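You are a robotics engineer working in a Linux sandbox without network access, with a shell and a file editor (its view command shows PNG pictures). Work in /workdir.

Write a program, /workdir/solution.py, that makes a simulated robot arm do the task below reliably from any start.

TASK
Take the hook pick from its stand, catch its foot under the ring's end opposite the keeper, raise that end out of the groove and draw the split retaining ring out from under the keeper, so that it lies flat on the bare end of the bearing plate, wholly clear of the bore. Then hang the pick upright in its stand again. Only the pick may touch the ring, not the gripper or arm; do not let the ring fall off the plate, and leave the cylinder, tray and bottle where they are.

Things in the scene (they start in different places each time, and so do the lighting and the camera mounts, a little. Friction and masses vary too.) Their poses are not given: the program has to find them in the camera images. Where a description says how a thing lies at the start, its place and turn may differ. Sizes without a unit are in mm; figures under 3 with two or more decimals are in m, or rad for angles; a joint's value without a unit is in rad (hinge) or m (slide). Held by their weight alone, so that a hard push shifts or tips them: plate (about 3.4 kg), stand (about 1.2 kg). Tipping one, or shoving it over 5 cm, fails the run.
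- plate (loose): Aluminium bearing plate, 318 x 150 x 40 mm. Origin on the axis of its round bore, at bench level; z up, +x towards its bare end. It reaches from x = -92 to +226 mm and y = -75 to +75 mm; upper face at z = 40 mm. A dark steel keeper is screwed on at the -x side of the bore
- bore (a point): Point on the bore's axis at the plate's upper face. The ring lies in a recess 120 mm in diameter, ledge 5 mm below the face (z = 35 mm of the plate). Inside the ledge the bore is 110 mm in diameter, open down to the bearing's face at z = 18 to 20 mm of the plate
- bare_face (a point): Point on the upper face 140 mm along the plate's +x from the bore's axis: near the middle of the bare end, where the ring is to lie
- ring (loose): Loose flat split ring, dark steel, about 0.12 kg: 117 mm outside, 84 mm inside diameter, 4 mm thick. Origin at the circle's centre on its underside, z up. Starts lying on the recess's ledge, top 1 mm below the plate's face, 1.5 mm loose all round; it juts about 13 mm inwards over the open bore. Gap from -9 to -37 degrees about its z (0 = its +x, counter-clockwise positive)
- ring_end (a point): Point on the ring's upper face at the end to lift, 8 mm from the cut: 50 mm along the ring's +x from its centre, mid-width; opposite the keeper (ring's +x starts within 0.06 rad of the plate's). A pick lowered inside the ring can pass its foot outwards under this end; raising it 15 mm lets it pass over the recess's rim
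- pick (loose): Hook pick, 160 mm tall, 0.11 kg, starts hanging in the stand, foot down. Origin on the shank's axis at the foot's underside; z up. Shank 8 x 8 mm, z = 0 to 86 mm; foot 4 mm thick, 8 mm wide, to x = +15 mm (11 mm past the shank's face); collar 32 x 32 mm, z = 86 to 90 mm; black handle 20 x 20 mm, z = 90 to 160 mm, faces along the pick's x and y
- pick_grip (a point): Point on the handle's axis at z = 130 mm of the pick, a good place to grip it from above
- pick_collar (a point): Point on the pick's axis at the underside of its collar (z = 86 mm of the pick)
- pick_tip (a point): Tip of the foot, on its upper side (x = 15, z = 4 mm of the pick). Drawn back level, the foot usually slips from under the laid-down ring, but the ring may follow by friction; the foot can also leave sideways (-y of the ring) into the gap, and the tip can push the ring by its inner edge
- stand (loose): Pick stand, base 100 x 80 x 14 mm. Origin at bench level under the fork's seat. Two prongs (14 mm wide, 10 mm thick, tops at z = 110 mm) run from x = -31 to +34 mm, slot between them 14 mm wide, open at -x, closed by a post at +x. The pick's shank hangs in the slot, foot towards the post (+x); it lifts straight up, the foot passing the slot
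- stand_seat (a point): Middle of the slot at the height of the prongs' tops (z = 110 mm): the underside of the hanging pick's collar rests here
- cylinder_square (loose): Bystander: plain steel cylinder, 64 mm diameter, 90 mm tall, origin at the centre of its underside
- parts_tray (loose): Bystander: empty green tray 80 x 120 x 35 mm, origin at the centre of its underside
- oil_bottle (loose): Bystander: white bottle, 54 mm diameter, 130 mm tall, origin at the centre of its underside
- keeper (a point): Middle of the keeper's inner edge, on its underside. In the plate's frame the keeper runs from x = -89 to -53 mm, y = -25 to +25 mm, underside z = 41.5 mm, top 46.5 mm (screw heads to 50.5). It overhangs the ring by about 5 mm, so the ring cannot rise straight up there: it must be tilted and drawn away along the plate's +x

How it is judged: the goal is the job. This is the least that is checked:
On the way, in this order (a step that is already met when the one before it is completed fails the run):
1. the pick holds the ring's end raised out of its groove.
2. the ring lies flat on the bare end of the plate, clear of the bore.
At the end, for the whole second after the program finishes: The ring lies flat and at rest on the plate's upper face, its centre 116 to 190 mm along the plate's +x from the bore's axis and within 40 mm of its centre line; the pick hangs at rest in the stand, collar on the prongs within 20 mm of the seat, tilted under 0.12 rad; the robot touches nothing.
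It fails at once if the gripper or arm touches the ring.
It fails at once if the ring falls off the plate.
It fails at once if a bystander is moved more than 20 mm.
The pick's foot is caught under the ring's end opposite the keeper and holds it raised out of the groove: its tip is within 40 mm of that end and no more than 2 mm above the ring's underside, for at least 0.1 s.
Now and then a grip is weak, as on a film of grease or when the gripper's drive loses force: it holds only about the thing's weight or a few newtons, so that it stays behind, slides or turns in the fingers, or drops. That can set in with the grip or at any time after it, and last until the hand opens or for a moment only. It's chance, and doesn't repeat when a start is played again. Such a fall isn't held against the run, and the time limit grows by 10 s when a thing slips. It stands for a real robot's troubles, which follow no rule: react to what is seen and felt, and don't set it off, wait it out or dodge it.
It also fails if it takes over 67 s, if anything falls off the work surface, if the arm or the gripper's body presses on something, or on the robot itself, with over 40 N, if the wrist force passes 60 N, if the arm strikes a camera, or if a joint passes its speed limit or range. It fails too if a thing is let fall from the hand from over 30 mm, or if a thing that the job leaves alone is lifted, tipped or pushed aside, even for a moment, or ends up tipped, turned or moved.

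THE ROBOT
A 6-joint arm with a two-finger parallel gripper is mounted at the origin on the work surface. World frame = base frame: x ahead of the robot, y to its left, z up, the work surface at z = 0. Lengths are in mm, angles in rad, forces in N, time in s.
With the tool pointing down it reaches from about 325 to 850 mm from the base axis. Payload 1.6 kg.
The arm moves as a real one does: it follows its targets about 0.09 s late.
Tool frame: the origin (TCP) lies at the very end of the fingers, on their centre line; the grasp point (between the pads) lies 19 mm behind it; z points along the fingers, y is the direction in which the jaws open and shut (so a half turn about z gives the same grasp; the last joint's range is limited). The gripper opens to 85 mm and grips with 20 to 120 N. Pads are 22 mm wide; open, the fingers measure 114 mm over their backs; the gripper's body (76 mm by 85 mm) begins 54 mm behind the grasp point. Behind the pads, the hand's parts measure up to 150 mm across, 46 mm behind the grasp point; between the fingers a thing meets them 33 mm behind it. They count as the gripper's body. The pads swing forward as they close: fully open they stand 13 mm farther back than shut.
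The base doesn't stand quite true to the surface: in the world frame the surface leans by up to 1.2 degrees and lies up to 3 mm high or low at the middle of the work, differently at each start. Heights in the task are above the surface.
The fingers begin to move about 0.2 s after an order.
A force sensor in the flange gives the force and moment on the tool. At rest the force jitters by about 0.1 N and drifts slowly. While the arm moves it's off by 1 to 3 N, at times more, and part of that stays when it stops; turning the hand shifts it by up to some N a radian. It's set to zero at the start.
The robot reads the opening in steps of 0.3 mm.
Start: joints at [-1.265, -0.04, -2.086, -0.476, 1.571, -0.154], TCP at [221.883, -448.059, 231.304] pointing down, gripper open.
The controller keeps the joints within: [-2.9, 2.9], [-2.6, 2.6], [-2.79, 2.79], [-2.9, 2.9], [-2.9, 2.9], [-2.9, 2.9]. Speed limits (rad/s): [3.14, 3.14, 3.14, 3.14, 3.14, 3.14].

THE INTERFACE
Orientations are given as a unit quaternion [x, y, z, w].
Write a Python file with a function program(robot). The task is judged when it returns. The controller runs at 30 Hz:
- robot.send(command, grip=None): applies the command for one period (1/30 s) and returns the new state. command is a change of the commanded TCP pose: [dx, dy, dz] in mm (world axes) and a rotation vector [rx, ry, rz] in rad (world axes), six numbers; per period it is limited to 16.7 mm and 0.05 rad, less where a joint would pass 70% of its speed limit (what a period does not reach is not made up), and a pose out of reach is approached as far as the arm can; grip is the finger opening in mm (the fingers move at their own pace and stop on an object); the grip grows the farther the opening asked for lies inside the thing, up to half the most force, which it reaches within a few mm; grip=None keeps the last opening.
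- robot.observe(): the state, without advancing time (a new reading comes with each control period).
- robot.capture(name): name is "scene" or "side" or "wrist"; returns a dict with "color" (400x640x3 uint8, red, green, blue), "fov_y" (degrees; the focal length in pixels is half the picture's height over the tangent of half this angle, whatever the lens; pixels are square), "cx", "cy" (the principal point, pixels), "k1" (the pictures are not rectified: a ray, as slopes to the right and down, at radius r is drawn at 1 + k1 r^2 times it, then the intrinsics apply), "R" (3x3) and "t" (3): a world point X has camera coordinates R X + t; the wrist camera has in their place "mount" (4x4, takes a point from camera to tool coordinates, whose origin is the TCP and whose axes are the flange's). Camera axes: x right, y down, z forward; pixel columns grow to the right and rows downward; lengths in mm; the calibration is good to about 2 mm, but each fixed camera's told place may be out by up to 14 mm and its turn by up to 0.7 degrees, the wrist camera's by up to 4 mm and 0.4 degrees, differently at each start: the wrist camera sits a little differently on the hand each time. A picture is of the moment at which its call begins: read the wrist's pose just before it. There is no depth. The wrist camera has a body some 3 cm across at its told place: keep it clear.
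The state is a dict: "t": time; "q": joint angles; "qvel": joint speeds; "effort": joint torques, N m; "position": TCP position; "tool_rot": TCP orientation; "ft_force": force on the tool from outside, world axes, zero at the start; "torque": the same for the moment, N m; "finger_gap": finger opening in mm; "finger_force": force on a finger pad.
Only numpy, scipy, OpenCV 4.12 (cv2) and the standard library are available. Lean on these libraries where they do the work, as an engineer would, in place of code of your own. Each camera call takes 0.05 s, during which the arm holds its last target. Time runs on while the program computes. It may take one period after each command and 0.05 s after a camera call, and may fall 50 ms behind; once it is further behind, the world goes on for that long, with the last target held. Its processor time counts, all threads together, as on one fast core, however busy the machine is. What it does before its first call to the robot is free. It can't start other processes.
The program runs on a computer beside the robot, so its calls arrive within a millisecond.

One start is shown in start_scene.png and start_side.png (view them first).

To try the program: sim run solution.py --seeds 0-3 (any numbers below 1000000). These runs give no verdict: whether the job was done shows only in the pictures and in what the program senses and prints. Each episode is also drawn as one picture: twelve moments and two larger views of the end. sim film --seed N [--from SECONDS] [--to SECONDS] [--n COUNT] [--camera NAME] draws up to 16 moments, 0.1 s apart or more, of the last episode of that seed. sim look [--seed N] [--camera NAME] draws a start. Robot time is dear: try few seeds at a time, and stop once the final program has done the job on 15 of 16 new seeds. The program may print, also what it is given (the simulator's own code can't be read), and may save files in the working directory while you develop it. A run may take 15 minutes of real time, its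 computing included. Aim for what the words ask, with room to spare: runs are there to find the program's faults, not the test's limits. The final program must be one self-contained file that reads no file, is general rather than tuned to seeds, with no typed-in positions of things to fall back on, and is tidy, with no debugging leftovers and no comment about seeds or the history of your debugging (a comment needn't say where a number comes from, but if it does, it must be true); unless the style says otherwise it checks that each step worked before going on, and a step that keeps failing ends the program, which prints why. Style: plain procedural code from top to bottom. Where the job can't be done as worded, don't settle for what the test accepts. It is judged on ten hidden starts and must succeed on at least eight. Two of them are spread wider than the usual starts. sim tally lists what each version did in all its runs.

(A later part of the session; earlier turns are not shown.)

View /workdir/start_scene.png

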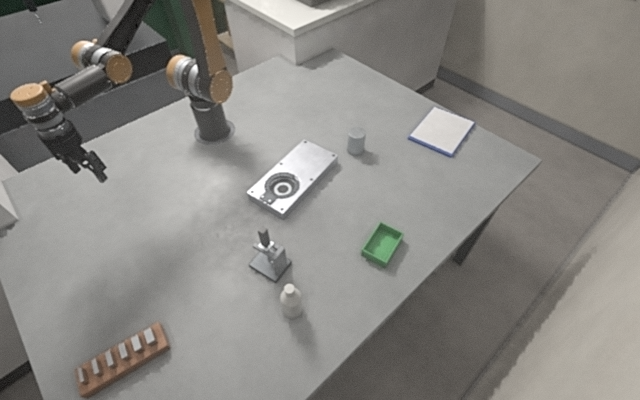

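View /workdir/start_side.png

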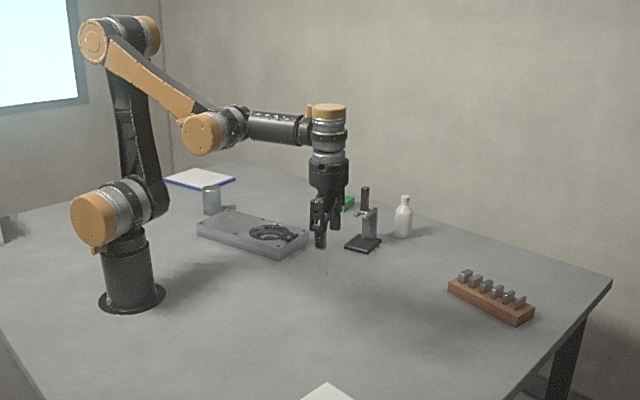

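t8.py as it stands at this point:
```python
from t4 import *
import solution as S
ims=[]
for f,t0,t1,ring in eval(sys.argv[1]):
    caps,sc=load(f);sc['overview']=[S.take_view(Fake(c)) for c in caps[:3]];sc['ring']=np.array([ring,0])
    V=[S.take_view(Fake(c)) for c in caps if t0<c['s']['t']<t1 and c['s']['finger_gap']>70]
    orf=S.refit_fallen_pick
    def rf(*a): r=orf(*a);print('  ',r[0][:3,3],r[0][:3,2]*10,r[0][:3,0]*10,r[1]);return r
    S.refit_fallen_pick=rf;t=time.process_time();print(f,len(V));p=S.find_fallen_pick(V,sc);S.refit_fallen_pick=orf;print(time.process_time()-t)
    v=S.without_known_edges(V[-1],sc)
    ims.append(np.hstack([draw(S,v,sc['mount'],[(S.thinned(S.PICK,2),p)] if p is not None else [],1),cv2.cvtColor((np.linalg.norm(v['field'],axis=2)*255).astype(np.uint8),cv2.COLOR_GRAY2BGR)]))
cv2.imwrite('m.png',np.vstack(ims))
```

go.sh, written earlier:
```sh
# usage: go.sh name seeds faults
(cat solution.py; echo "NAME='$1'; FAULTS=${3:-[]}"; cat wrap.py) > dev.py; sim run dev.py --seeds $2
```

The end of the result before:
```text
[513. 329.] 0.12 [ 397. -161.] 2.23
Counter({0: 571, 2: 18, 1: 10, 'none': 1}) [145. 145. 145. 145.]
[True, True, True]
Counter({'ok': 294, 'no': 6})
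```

```bash
cd /workdir; bash go.sh g 11 "[('remove_ring',0.55,0.25,26)]" | grep -v -e fit_scene -e drawn;  bash go.sh g 13 "[('unhook',2.2,0.3,26)]" | grep -v -e fit_scene -e drawn
```

```bash
cd /workdir; sed -n '1,200p' solution.py; awk 'length>120{print FILENAME": "FNR}' solution.py; wc -l solution.py
```

```text
seed 11: ran (58.76 s, 2.04 s of it while the program computed)
  peaks (forces smoothed over 0.04 s; joint_speed as a share of its limit): {'wrist_N': 5.99, 'joint_speed': 0.67}
  printed:
    4.4   find_ring [-0.   0.6]
    8.1   find_hung_pick [ 0.2  0.7 23.8 -0.  -0.2  0.8]
    8.1 > take_pick
    11.5 > remove_ring
    12.6   low force
    The pick has slipped out of the fingers.
    13.8 > rescue_pick
    16.8   refit_fallen_pick (array([ 519.1, -212.8,   41.3]), array([-8.2,  5.7,  0.5]), array([-5.7, -8.2, -0.2]), np.float64(0.2964759228142144))
    16.9   refit_fallen_pick (array([ 519.1, -209.3,   29.3]), array([-7.9,  6.1, -1.1]), array([-6. , -8. , -0.5]), np.float64(0.2240340536638805))
    16.9   find_ring [-0.1  0.3]
    18.8   refit_fallen_pick (array([ 519.4, -212.9,   41.8]), array([-8.2,  5.7,  0.4]), array([-5.7, -8.2, -0.5]), np.float64(0.3117892146938257))
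    20.9   low force
    22.7 > hang_pick
    25.9   check_grip (np.float64(3.0), array([   0. ,  -96. ,   48.1,   57.2,   -0.1, -179.9]))
    29.0   follow ('stopped', array([ 486.5, -396.1,  143.2]))
    36.0   find_hung_pick [ 0.9  3.3 23.6 -0.2  0.   1.1]
    36.0 > take_pick
    39.4 > remove_ring
    41.2   find_ring [0.7 0.1]
    46.6   find_ring [93.9  1.1]
    47.6   find_ring [150.1   1.3]
    47.6 > unhook
    49.5   find_ring [152.   2.]
    50.2 > hang_pick
    55.1   follow ('stopped', array([ 487.6, -402.3,  139.2]))
    57.4   find_hung_pick [ 0.9 -1.3 23.8 -0.   0.2 -0.3]
    Done: the ring lies on the bare end and the pick hangs in its stand.
    tag 364009
1 run
seed 13: ran (33.07 s, 2.46 s of it while the program computed)
  peaks (forces smoothed over 0.04 s; joint_speed as a share of its limit): {'wrist_N': 2.7, 'joint_speed': 0.59}
  printed:
    4.5   find_ring [0.3 0.6]
    7.1   find_hung_pick [-1.2 -0.4 23.9 -0.3  0.1  0.7]
    7.1 > take_pick
    10.5 > remove_ring
    12.1   find_ring [ 0.5 -0.6]
    17.5   find_ring [89.6  1.3]
    18.6   find_ring [149.2   1.6]
    18.6 > unhook
    20.4   find_ring [153.4   1.8]
    21.1 > hang_pick
    21.3   low force
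    The pick has slipped out of the fingers.
    24.3   find_hung_pick none
    24.3 > rescue_pick
    31.6   refit_fallen_pick (array([610. , 157.8,  47.8]), array([-2.1, -9.7,  1.2]), array([-0.4, -1.1, -9.9]), np.float64(0.21705073504889094))
    31.7   refit_fallen_pick (array([605.7, 140.1,  53.5]), array([-2. , -9.8,  0.5]), array([ -0.7,  -0.3, -10. ]), np.float64(0.1340969784613595))
    Stopped: the fallen pick is not to be seen.
    tag 384610
1 run
```

```text
"""Draw a split retaining ring out of its groove with a hook pick, then hang the pick up again.

Things are found by fitting edge models to wrist-camera pictures. Moves near them are guarded by
the force sensor, and the pick's pose in the fingers is measured again after each step.
Lengths are in mm, angles in rad, forces in N; poses are 4x4 matrices.
"""
from itertools import product

import cv2
import numpy as np
from scipy.optimize import least_squares
from scipy.spatial.transform import Rotation as Rot

# Shapes as boxes (x0, x1, y0, y1, z0, z1) in each thing's own frame.
SHANK, FOOT, COLLAR = (-4, 4, -4, 4, 0, 86), (4, 15, -4, 4, 0, 4), (-16, 16, -16, 16, 86, 90)
HANDLE = (-9.3, 9.3, -9.3, 9.3, 90.5, 159.5)  # its rounded edges make it look a little under size
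HANDLE_CORE = [(x, y, z) for x in (-4, 4) for y in (-4, 4) for z in range(105, 160, 10)]  # points within it
PICK_BOXES = [SHANK, FOOT, COLLAR, HANDLE]
STAND_BOXES = [(-50, 50, -40, 40, 0, 14), (34, 46, -21, 21, 14, 110),
               (-31, 34, 7, 21, 100, 110), (-31, 34, -21, -7, 100, 110)]
KEEPER_BOX = (-89, -53, -25, 25, 40, 46.5)

# Heights above the bench.
BEARING_Z, LEDGE_Z, FACE_Z, PRONG_Z = 19.0, 35.0, 40.0, 110.0
# Heights of the pick's foot above the bench.
HANG_Z = 24.0     # hanging in the stand
UNDER_Z = 26.0    # between the bearing and the ring's underside
DRAW_Z = 47.0     # with the ring's end raised over the rim
HOVER_Z = 55.0    # just clear of everything on the plate
CARRY_Z = 145.0   # clear of everything on the bench

RING_GOAL_X = 148.0  # where the ring's centre is to lie along the plate
GRIP_Z = 117.0       # height on the pick that the fingertips reach down to
PAD_SETBACK = 19.0   # from the fingertips back to the grasp point
SHUT, LOOSE, OPEN, WIDE = 10.0, 30.0, 52.0, 85.0  # finger openings
WEAK_FORCE = 35.0    # a sound grip presses with about 60 N
TRIES = 4

# The arm's dimensions, fitted to its own joint and pose readings.
SHOULDER_Z, UPPER_ARM, FOREARM, SIDE_OFFSET, WRIST_LINK, HAND = 243.78, 367.2, 343.53, 76.6, 203.31, 222.06
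JOINT_RANGE = np.array([2.9, 2.6, 2.79, 2.9, 2.9, 2.9]) - 0.08

# What the hand hides in the wrist picture, as outlines in pixels.
OPEN_HAND = [(50, 400), (115, 300), (180, 280), (218, 238), (270, 238), (270, 322), (405, 322),
             (405, 238), (452, 238), (505, 280), (570, 298), (640, 360), (640, 400)]
SHUT_HAND = [(80, 400), (150, 295), (260, 275), (280, 238), (390, 238), (410, 275), (520, 295), (590, 400)]


class Failed(Exception):
    """The job cannot go on."""


class Dropped(Exception):
    """The pick is no longer in the fingers."""


# ---------------------------------------------------------------- poses

def pose(position=(0, 0, 0), rotvec=(0, 0, 0)):
    T = np.eye(4)
    T[:3, :3] = cv2.Rodrigues(np.array(rotvec, float))[0]
    T[:3, 3] = position
    return T


def upright(x, y, z, yaw=0.0):
    return pose((x, y, z), (0, 0, yaw))


def inv(T):
    return np.linalg.inv(T)


def apply(T, points):
    return np.asarray(points, float) @ T[:3, :3].T + T[:3, 3]


def yaw_of(T):
    return np.arctan2(T[1, 0], T[0, 0])


def difference(a, b):
    """The shift and turn, in world axes, that take pose a to pose b."""
    return np.r_[b[:3, 3] - a[:3, 3], Rot.from_matrix(b[:3, :3] @ a[:3, :3].T).as_rotvec()]


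def hand_pose(state):
    return pose(state["position"], Rot.from_quat(state["tool_rot"]).as_rotvec())


DOWN = pose(rotvec=(np.pi, 0, 0))
# Hand poses on the pick, best first: jaws along the foot resist the ring's drag without friction.
GRIPS = [upright(0, 0, GRIP_Z, yaw) @ DOWN for yaw in (-np.pi / 2, np.pi / 2, 0, np.pi)]


# ---------------------------------------------------------------- arm

def forward(q):
    """The hand's pose for given joint angles."""
    return (upright(0, 0, SHOULDER_Z, q[0]) @ pose(rotvec=(0, q[1], 0))
            @ pose((0, 0, UPPER_ARM), (0, -q[2], 0)) @ pose((0, SIDE_OFFSET, FOREARM), (0, q[3], 0))
            @ upright(0, 0, WRIST_LINK, q[4]) @ pose(rotvec=(np.pi / 2, 0, 0))
            @ upright(0, 0, HAND, q[5] + np.pi / 2))


def joints_for(hand):
    """Elbow-up joint angles for a hand pose; None if out of reach, out of range or too low."""
    wrist = hand[:3, 3] - HAND * hand[:3, 2]
    radius = np.hypot(*wrist[:2])
    if radius < 200:
        return None
    base = np.arctan2(wrist[1], wrist[0]) - np.arcsin(SIDE_OFFSET / radius)
    tool, wrist = apply(upright(0, 0, 0, -base), [hand[:3, 2], wrist])
    pitch = np.arctan2(-tool[2], tool[0])
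    out, height = wrist[0] - WRIST_LINK * np.sin(pitch), wrist[2] - WRIST_LINK * np.cos(pitch)
    cosine = (out ** 2 + (height - SHOULDER_Z) ** 2 - UPPER_ARM ** 2 - FOREARM ** 2) / (2 * UPPER_ARM * FOREARM)
    if abs(cosine) > 0.985 or height < 125 or abs(tool[1]) > 0.96:
        return None
    bend = np.arccos(cosine)
    shoulder = np.arctan2(out, height - SHOULDER_Z) - np.arctan2(FOREARM * np.sin(bend), UPPER_ARM + FOREARM * cosine)
    q = np.array([base, shoulder, -bend, pitch - shoulder - bend, np.arccos(-tool[1]), 0])
    q[5] = yaw_of(inv(forward(q)) @ hand)
    return q if (np.abs(q) < JOINT_RANGE).all() else None


def reachable(*hands):
    """Whether the arm can pass through these nearby hand poses without a joint wrapping round."""
    joints = [joints_for(hand) for hand in hands]
    return all(q is not None for q in joints) and np.ptp(joints, axis=0).max() < 2


def wait(robot, periods, grip=None):
    for _ in range(periods):
        state = robot.send(np.zeros(6), grip)
    return state


def set_fingers(robot, opening):
    """Order an opening and wait for the fingers to get there, or to the pick's handle."""
    travel = abs(robot.observe()["finger_gap"] - max(opening, 20))
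    return wait(robot, 10 + int(travel / 4), opening)


def holds_pick(robot):
    return 16 < robot.observe()["finger_gap"] < 24


def follow(robot, path, speed, limit, least_time=0.1, watch_grip=False):
    """Run smoothly along path(0..1) at a mean speed in mm/s; return whether the end was reached.

    Stops early if the force changes by more than `limit`, or with `watch_grip` if the grip weakens.
    """
    rough = np.array([difference(path(u), path(u + 0.1)) for u in np.arange(10) / 10])
    length, angle = (10 * np.linalg.norm(part, axis=1).max() for part in (rough[:, :3], rough[:, 3:]))
    duration = max(length / speed, angle / 0.85, np.sqrt(length / 300), np.sqrt(angle / 1.2), least_time)
    progress = (1 - np.cos(np.linspace(0, np.pi, int(duration * 30) + 2))) / 2
    force, target, holding = np.array(robot.observe()["ft_force"]), path(0), holds_pick(robot)
    for u in np.r_[progress[1:], np.ones(4)]:
        previous, target = target, path(u)
        state = robot.send(difference(previous, target))
        if np.linalg.norm(state["ft_force"] - force) > limit:
            robot.send(difference(target, hand_pose(state)))  # take back what the arm has yet to follow
            wait(robot, 5)
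            return False
        if holding and state["finger_gap"] < 16:
            wait(robot, 6)
            raise Dropped
        if watch_grip and state["finger_force"] < WEAK_FORCE:
            wait(robot, 6)
            return False
    return True


def move(robot, goal, speed=200, limit=12, watch_grip=False):
    """Straight guarded move of the hand; returns whether it got there."""
    start = hand_pose(robot.observe())
    delta = difference(start, goal)

    def path(u):
        T = pose(rotvec=u * delta[3:]) @ start
        T[:3, 3] = start[:3, 3] + u * delta[:3]
        return T

    return follow(robot, path, speed, limit, watch_grip=watch_grip)


def rise(robot, height):
    """Lift the hand straight up to at least this height."""
    hand = hand_pose(robot.observe())
    if hand[2, 3] < height and not move(robot, upright(0, 0, height - hand[2, 3]) @ hand):
        raise Failed("the hand is caught on something as it rises")


def swing(robot, goal):
    """Move through free space with the joints interpolated, which keeps them in range."""
    start, end = np.array(robot.observe()["q"]), joints_for(goal)
    if end is None:
        raise Failed(f"the arm cannot reach {goal[:3, 3].round()}")
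    if not follow(robot, lambda u: forward(start + u * (end - start)), 290, 30, np.abs(end - start).max() / 1.2):
        raise Failed("the hand struck something on its way")
solution.py: 663
986 solution.py
```

```bash
cd /workdir; OMP_NUM_THREADS=1 python3 t8.py "[('d/g_384610.pkl',28.5,31.6,153.4),('d/g_384610.pkl',24.4,28,153.4)]"; grep -n '^def ' solution.py | awk '{print $2}' | cut -d'(' -f1 | sort | uniq -d; sed -n '430,720p' solution.py
```

View /workdir/m.png

```text
d/g_384610.pkl 2
   [610.  157.8  47.8] [-2.1 -9.7  1.2] [-0.4 -1.1 -9.9] 0.21575218358183879
   [605.7 147.6  52. ] [-1.5 -9.9  0.2] [ -0.2  -0.1 -10. ] 0.15016379877512104
4.038738399
d/g_384610.pkl 2
3.637366355000001
    return (np.abs(local[..., 0] - 67) < 159 + margin) & (np.abs(local[..., 1]) < 75 + margin)


# ---------------------------------------------------------------- finding things

def find_plate(views, mount):
    """Rough pose of the plate: a dark band within a bright one marks the bore."""
    radius = np.hypot(*np.mgrid[-15:16, -15:16]) * CELL
    dark_band, bright_band = (radius > 35) & (radius < 58), (radius > 63) & (radius < 75)
    kernel = bright_band / bright_band.sum() - dark_band / dark_band.sum()
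    score = 0
    for view in views:
        pixels = project(view, mount, GRID + (0, 0, FACE_Z))
        brightness = (sample(view["image"], pixels) - view["usual"]) * sample(view["free"], pixels)
        score = score + cv2.filter2D(brightness, -1, kernel)
    guesses = [T for x, y in peaks_of(score, 3, 100) for T in turns(x, y, 0, 60)]
    plate, _ = search(views, mount, PLATE, guesses, level_shifts(4, 4))
    return search(views, mount, PLATE, near_turns(plate, 0.025), level_shifts(6, 2))[0]


def find_stand(views, mount, plate):
    """Rough pose of the stand: the pick's black handle above the dark base marks it."""
    handle = np.mean([darkness_map(views, mount, z) for z in (135, 155, 175)], axis=0)
    score = cv2.blur(handle, (3, 3)) * cv2.blur(darkness_map(views, mount, 14), (15, 15))
    score[over_plate(plate, GRID, 25)] = 0
    guesses = [T for x, y in peaks_of(score, 3, 45) for T in turns(x, y, 0, 24)]
    stand, _ = search(views, mount, thinned(LOADED_STAND, 2), guesses, level_shifts(28, 4))
    return search(views, mount, LOADED_STAND, near_turns(stand, 0.06), level_shifts(6, 2))[0]


def fit_scene(scene, views):
    """Fit plate, stand and camera mount together; returns whether both things match well."""
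    spread = (8, 8, 4, 0.02, 0.02, 0.1)
    things = [(views, model, scene[name], spread, scene[name])
              for name, model in (("plate", PLATE), ("stand", LOADED_STAND))]
    (scene["plate"], scene["stand"]), scene["mount"], shares = fit_together(
        things, views[0]["mount"], (5, 3, 2, 2), (2, 2, 2, 0.004, 0.004, 0.004))
    return shares[0] > 0.8 and shares[1] > 0.68


def find_ring(views, scene):
    """The ring's centre (x, y) in the plate's frame."""
    plate, mount = scene["plate"], scene["mount"]
    centres = np.array([(x, y, FACE_Z + 2) for x in np.arange(10, 200, 2.5) for y in np.arange(-40, 41, 2.5)])
    circles = [centres[:, None] + arc(radius, 4, 40, -9, 323)[:, :3] for radius in (63, 55, 45)]
    # Once out of the groove, the ring shows as a dark band on the plate's bright face.
    on_face = np.hypot(circles[1][..., 0], circles[1][..., 1]) > 63
    score, count = 0, 0
    for view in views:
        pixels = [project(view, mount, apply(plate, circle)) for circle in circles]
        outside, outer, inner = (sample(view["image"], p) for p in pixels)
        contrast = np.clip((outside - np.maximum(outer, inner)) / 0.3, -1, 1)
        weight = on_face * sample(view["free"], pixels[0]) / len(views)
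        score, count = score + (contrast * weight).sum(axis=1), count + weight.sum(axis=1)
    score[score < 0.5 * count] = 0
    for guess in [centres[score.argmax()]] * int(score.max() > 7) + [(0, 0, LEDGE_Z)]:
        ring, share = fit(views, mount, RING, plate @ upright(*guess), (5, 4, 2, 0.02, 0.08, 0), reaches=(7, 4, 2))
        if share > 0.6:
            return (inv(plate) @ ring)[:2, 3]
    raise Failed("the ring is not to be seen on the plate")


def ring_is_laid(scene):
    x, y = scene["ring"]
    return 124 < x < 186 and abs(y) < 35


def shows_handle(views, mount, pick):
    """Whether all views are dark and colourless where this pose puts the handle."""
    for view in views:
        pixels = project(view, mount, apply(pick, HANDLE_CORE))
        if (np.median(sample(view["image"], pixels)) > view["usual"] - 0.1
                or np.median(np.ptp(sample(view["color"], pixels), axis=1)) > 20):
            return False
    return True


def find_hung_pick(views, scene):
    """The pose of the pick if it hangs in the stand, else None."""
    stand, mount = scene["stand"], scene["mount"]
    guesses = near_turns(stand @ upright(0, 0, HANG_Z, scene["hung_yaw"]), 0.08)
    shifts = np.array([(x, y, 0) for x in np.arange(-18, 19, 1.5) for y in (-2, 0, 2)]) @ stand[:3, :3].T
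    guess, _ = search(views, mount, HUNG_PICK, guesses, shifts)
    pick, share = fit(views, mount, HUNG_PICK, guess, (3, 2, 0.5, 0.01, 0.01, 0.06))
    return pick if share > 0.65 and shows_handle(views, mount, pick) else None


def without_known_edges(view, scene):
    """The view with the edges of plate, ring and stand taken out of its edge field."""
    plate, (x, y) = scene["plate"], scene["ring"]
    known = np.zeros_like(view["field"])
    for model, thing in ((PLATE, plate), (STAND, scene["stand"]),
                         (RING, plate @ upright(x, y, LEDGE_Z if x < 7 else FACE_Z))):
        _, pixels, normals = edges_in_view(view, scene["mount"], model, thing)
        for pixel, (nx, ny) in zip(pixels, normals):
            a, b = ((pixel + k * np.array([ny, -nx])).round().astype(int).tolist() for k in (-3, 3))
            cv2.line(known, a, b, (nx * nx - ny * ny, 2 * nx * ny), 4)
    alike = np.maximum((view["field"] * known).sum(axis=2, keepdims=True), 0)
    return {**view, "field": view["field"] - alike * known}


def could_be_fallen_pick(views, scene, pick):
    """Whether the pose is above the bench and puts the handle on a dark place that was brighter before."""
    mount, handle = scene["mount"], apply(pick, HANDLE_CORE)

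    def brightness(some_views):
        pixels = [project(view, mount, handle) for view in some_views]
        values = [sample(view["image"], p) - view["usual"] for view, p in zip(some_views, pixels)]
        seen = [sample(view["free"], p) + 1e-3 for view, p in zip(some_views, pixels)]
        return np.average(values, axis=0, weights=seen)

    darkened = brightness(scene["overview"]) - brightness(views) > 0.2
    lowest = apply(inv(scene["plate"]) @ pick, [(0, 0, 0), (0, 0, 160)])[:, 2].min()
    return lowest > -12 and darkened.mean() > 0.3 and shows_handle(views, mount, pick)


def find_fallen_pick(views, scene):
    """The pose of the pick lying on the bench or on the plate, else None."""
    mount, middle = scene["mount"], upright(0, 0, -125)  # guesses turn about the handle's middle
    views, found = [without_known_edges(view, scene) for view in views], []
    for floor, lies in ((0, [(16, 0), (21, 0.14)]), (FACE_Z, [(10, 0.04), (21, 0.14)])):
        # The handle shows as a small dark patch that was not there in the overview.
        before = cv2.dilate(darkness_map(scene["overview"], mount, floor + 15), np.ones((3, 3)))
        new = np.maximum(darkness_map(views, mount, floor + 15) - before, 0)
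        score = cv2.blur(new, (3, 3)) - cv2.blur(new, (13, 13))
        score[over_plate(scene["plate"], GRID, 50 if floor else -10) != (floor > 0)] = -1
        for x, y in peaks_of(score, 3, 45):
            guesses = [T @ pose((0, 0, height), (0, np.pi / 2 - slope, 0)) @ middle
                       for height, slope in lies for T in turns(x, y, floor, 48)]
            found.append(search(views, mount, thinned(PICK, 3), guesses, level_shifts(28, 4)))
    found = [T for T, _ in sorted(found, key=lambda item: -item[1]) if could_be_fallen_pick(views, scene, T)]
    fits = [refit_fallen_pick(views, scene, rough) for rough in found[:2]]
    pick, score = max(fits, key=lambda item: item[1], default=(None, 0))
    return pick if score > 0.22 else None


def refit_fallen_pick(views, scene, rough):
    """Refine a lying pick's pose, trying the foot towards each side; returns (pose, score)."""
    mount, middle = scene["mount"], upright(0, 0, 125)
    shifts = np.vstack([level_shifts(6, 2) + (0, 0, dz) for dz in (-8, -4, 0, 4, 8)])
    guesses = [rough @ middle @ pose(rotvec=(a, b, 0)) @ inv(middle)
               for a in (-0.08, -0.04, 0, 0.04, 0.08) for b in (-0.08, -0.04, 0, 0.04, 0.08)]
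    pick, _ = search(views, mount, thinned(PICK, 2), guesses, shifts)
    spread = (5, 5, 5, 0.1, 0.1, 0.1)
    pick, _ = fit(views, mount, PICK, pick, spread, pick @ middle)
    pick, _ = search(views, mount, PICK, [pick @ T for T in turns(0, 0, 0, 4)])
    pick, _ = fit(views, mount, PICK, pick, spread, pick @ middle, (2, 2))
    return search(views, mount, PICK, [pick])


def cross_edges(held):
    """Where the held pick's edges that run from pad to pad cross the hand's middle, in the hand's frame.

    They are the handle's base, the far side of its top, the collar's two front edges and the foot's end.
    """
    axis = held[:3, 2]
    front = np.cross(axis, (0, 1, 0))  # towards the camera
    places = np.array([(9.5, 90.5), (-9.4, 159.4), (16, 86), (16, 90), (4, 0)])
    return held[:3, 3] + places @ np.array([front, axis])


def cross_edge_strengths(view, scene, points, row_offsets):
    """How well the picture shows the cross edges at these points of the hand's frame."""
    slope = cv2.Sobel(np.log(np.exp(view["image"]) + 50), -1, 0, 1) / 8  # plays down edges within the black hand
    pixels = project(view, scene["mount"], apply(view["hand"], points))
    pixels[..., 1] += row_offsets
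    wide, narrow = (sample(cv2.blur(slope, (width, 1)), pixels) for width in (21, 5))
    # The handle is darker than the collar before it and than the bench behind it.
    slopes = np.concatenate([wide[..., :2] * (-1, 1), np.abs(wide[..., 2:4]), np.abs(narrow[..., 4:])], axis=-1)
    return np.maximum(slopes, 0) / np.hypot(slopes, 0.05) * (1, 1, 0.3, 0.3, 0.3)


def note_grip(robot, scene):
    """Note by how many rows the handle's ends miss the model while the pick's pose is known."""
    offsets = np.arange(-5, 5.1, 0.25)
    points = np.tile(cross_edges(scene["held"]), (len(offsets), 1, 1))
    strengths = cross_edge_strengths(take_view(robot), scene, points, offsets[:, None])
    strengths -= 0.04 * np.abs(offsets[:, None])
    scene["row_offsets"] = offsets[strengths.argmax(axis=0)] * (strengths.max(axis=0) > 0.35)


def check_grip(robot, scene):
    """Follow the pick's pose in the fingers; returns the view and how far the foot has slipped."""
    if not holds_pick(robot):
        raise Dropped
    view, held, pads = take_view(robot), scene["held"], upright(0, 0, -PAD_SETBACK)
    # Between flat pads the pick can only slide and turn in their plane; gravity favours sliding.
    angles, slides = np.arange(-40, 41) * 0.01, np.arange(-20, 46, 0.5)
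    turned = [pads @ pose(rotvec=(0, angle, 0)) @ inv(pads) @ held for angle in angles]
    points = np.array([cross_edges(T) - slides[:, None, None] * T[:3, 2] for T in turned])
    strengths = cross_edge_strengths(view, scene, points, scene["row_offsets"])
    score = strengths.sum(axis=2) - (0.3 * (angles != 0) + 1.5 * np.abs(angles))[:, None]
    unmoved = np.outer(angles == 0, np.abs(slides) <= 0.5)
    if strengths[unmoved, 1].max() > 0.8:  # the handle's top, the most sensitive edge, is where it was
        return view, 0.0
    stayed = score[unmoved].max()
    # A large slip is believed only if the old pose has lost its edges and the new one shows them well.
    if stayed > 1.3 or score.max() < max(1.3, stayed + 0.6):
        score[~np.outer(angles == 0, np.abs(slides) <= 6)] = -np.inf
    i, j = np.unravel_index(score.argmax(), score.shape)
    if score[i, j] < stayed + 0.45:
        return view, 0.0
    scene["held"] = turned[i] @ upright(0, 0, -slides[j])
    return view, np.linalg.norm(scene["held"][:3, 3] - held[:3, 3])


def grip_is_weak(robot, slip):
    return slip > 5 or robot.observe()["finger_force"] < WEAK_FORCE


# ---------------------------------------------------------------- steps of the job

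def survey(robot):
    """Look over the bench from above and find plate, stand and ring."""
    views = []
    scene = {"overview": views, "calibrated": False, "hung_yaw": 0.0}  # the foot starts towards the post
    for viewpoints in ([(470, -280), (470, 0), (470, 280)], [(330, 420), (600, 0), (330, -420)]):
        for x, y in viewpoints:
            swing(robot, upright(x, y, 420) @ DOWN)
            views.append(take_view(robot))
        scene["plate"] = find_plate(views, views[0]["mount"])
        scene["stand"] = find_stand(views, views[0]["mount"], scene["plate"])
        if fit_scene(scene, views):
            scene["ring"] = find_ring(views, scene)
            return scene
    raise Failed("plate and stand could not both be found")


def choose_grip(scene, pick):
    """The best grip with which the arm can work both at the stand and along the plate."""
    at_stand = [scene["stand"] @ upright(0, 0, z) for z in (HANG_Z, CARRY_Z)]
    at_plate = [scene["plate"] @ upright(x, 0, z, 0.12) for x, z in product((10, 190), (UNDER_Z, CARRY_Z))]
    for grip in GRIPS:
        if all(reachable(*[T @ grip for T in poses]) for poses in ([pick, pick @ upright(0, 0, 150)], at_stand, at_plate)):
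            return grip
    raise Failed("no grip on the pick lets the arm reach both stand and plate")


def locate_hung_pick(robot, scene):
    """Look at the stand from close above; returns the pick's pose if it hangs there, else None."""
    hung = scene["stand"] @ upright(0, 0, HANG_Z, scene["hung_yaw"])
    close, views = hung @ upright(0, 0, 70) @ choose_grip(scene, hung), []
    away = difference(hand_pose(robot.observe()), close)
    if np.linalg.norm(away[:2]) > 25 or np.linalg.norm(away[3:]) > 0.3:
        swing(robot, upright(0, 0, 80) @ close)
        views.append(take_view(robot))
    if not move(robot, close):
        raise Failed("something is in the way above the stand")
    views.append(take_view(robot))
    # The first close views, turned against the overview, also serve to calibrate the camera's mount.
    if not scene["calibrated"] and not fit_scene(scene, scene["overview"] + views):
        raise Failed("the stand does not match its model from close by")
    scene["calibrated"] = True
    scene["stand"], _ = fit(views, scene["mount"], STAND, scene["stand"], (2, 2, 1, 0.003, 0.003, 0.02))
    return find_hung_pick(views, scene)


def grasp(robot, scene, pick):
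    """Close the fingers on the pick, whose world pose is given."""
    state = set_fingers(robot, SHUT)
    if not holds_pick(robot):
        raise Dropped
    # The jaws centre the handle and turn it square to their faces.
    held = inv(hand_pose(state)) @ pick
    face = max((sign * held[:3, i] for i in (0, 1) for sign in (1, -1)), key=lambda normal: normal[1])
    pads = upright(0, 0, -PAD_SETBACK)
    held = pads @ pose(rotvec=np.cross(face, (0, 1, 0))) @ inv(pads) @ held
    held[1, 3] = 0
    scene["held"] = held


def carry(robot, scene, pick_goal, speed=200, limit=12, watch_grip=False):
    """Straight guarded move that brings the held pick to a world pose."""
    return move(robot, pick_goal @ inv(scene["held"]), speed, limit, watch_grip)


def pick_in(robot, scene, name):
    """The held pick's pose in the frame of the plate or the stand."""
    return inv(scene[name]) @ hand_pose(robot.observe()) @ scene["held"]


def lower_onto(robot, scene, rest):
    """Lower the pick, ever more slowly, until it bears on what carries it in the pose `rest`."""
    for clearance, speed, limit in ((25, 130, 8), (6, 55, 6), (-4, 16, 4)):
        if (inv(rest) @ hand_pose(robot.observe()) @ scene["held"])[2, 3] > clearance + 1:
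            carry(robot, scene, rest @ upright(0, 0, clearance), speed, limit)
            check_grip(robot, scene)


def seat_pick(robot, scene):
    """With the shank in the slot, lower the pick until its collar rests on the prongs, and let go."""
```

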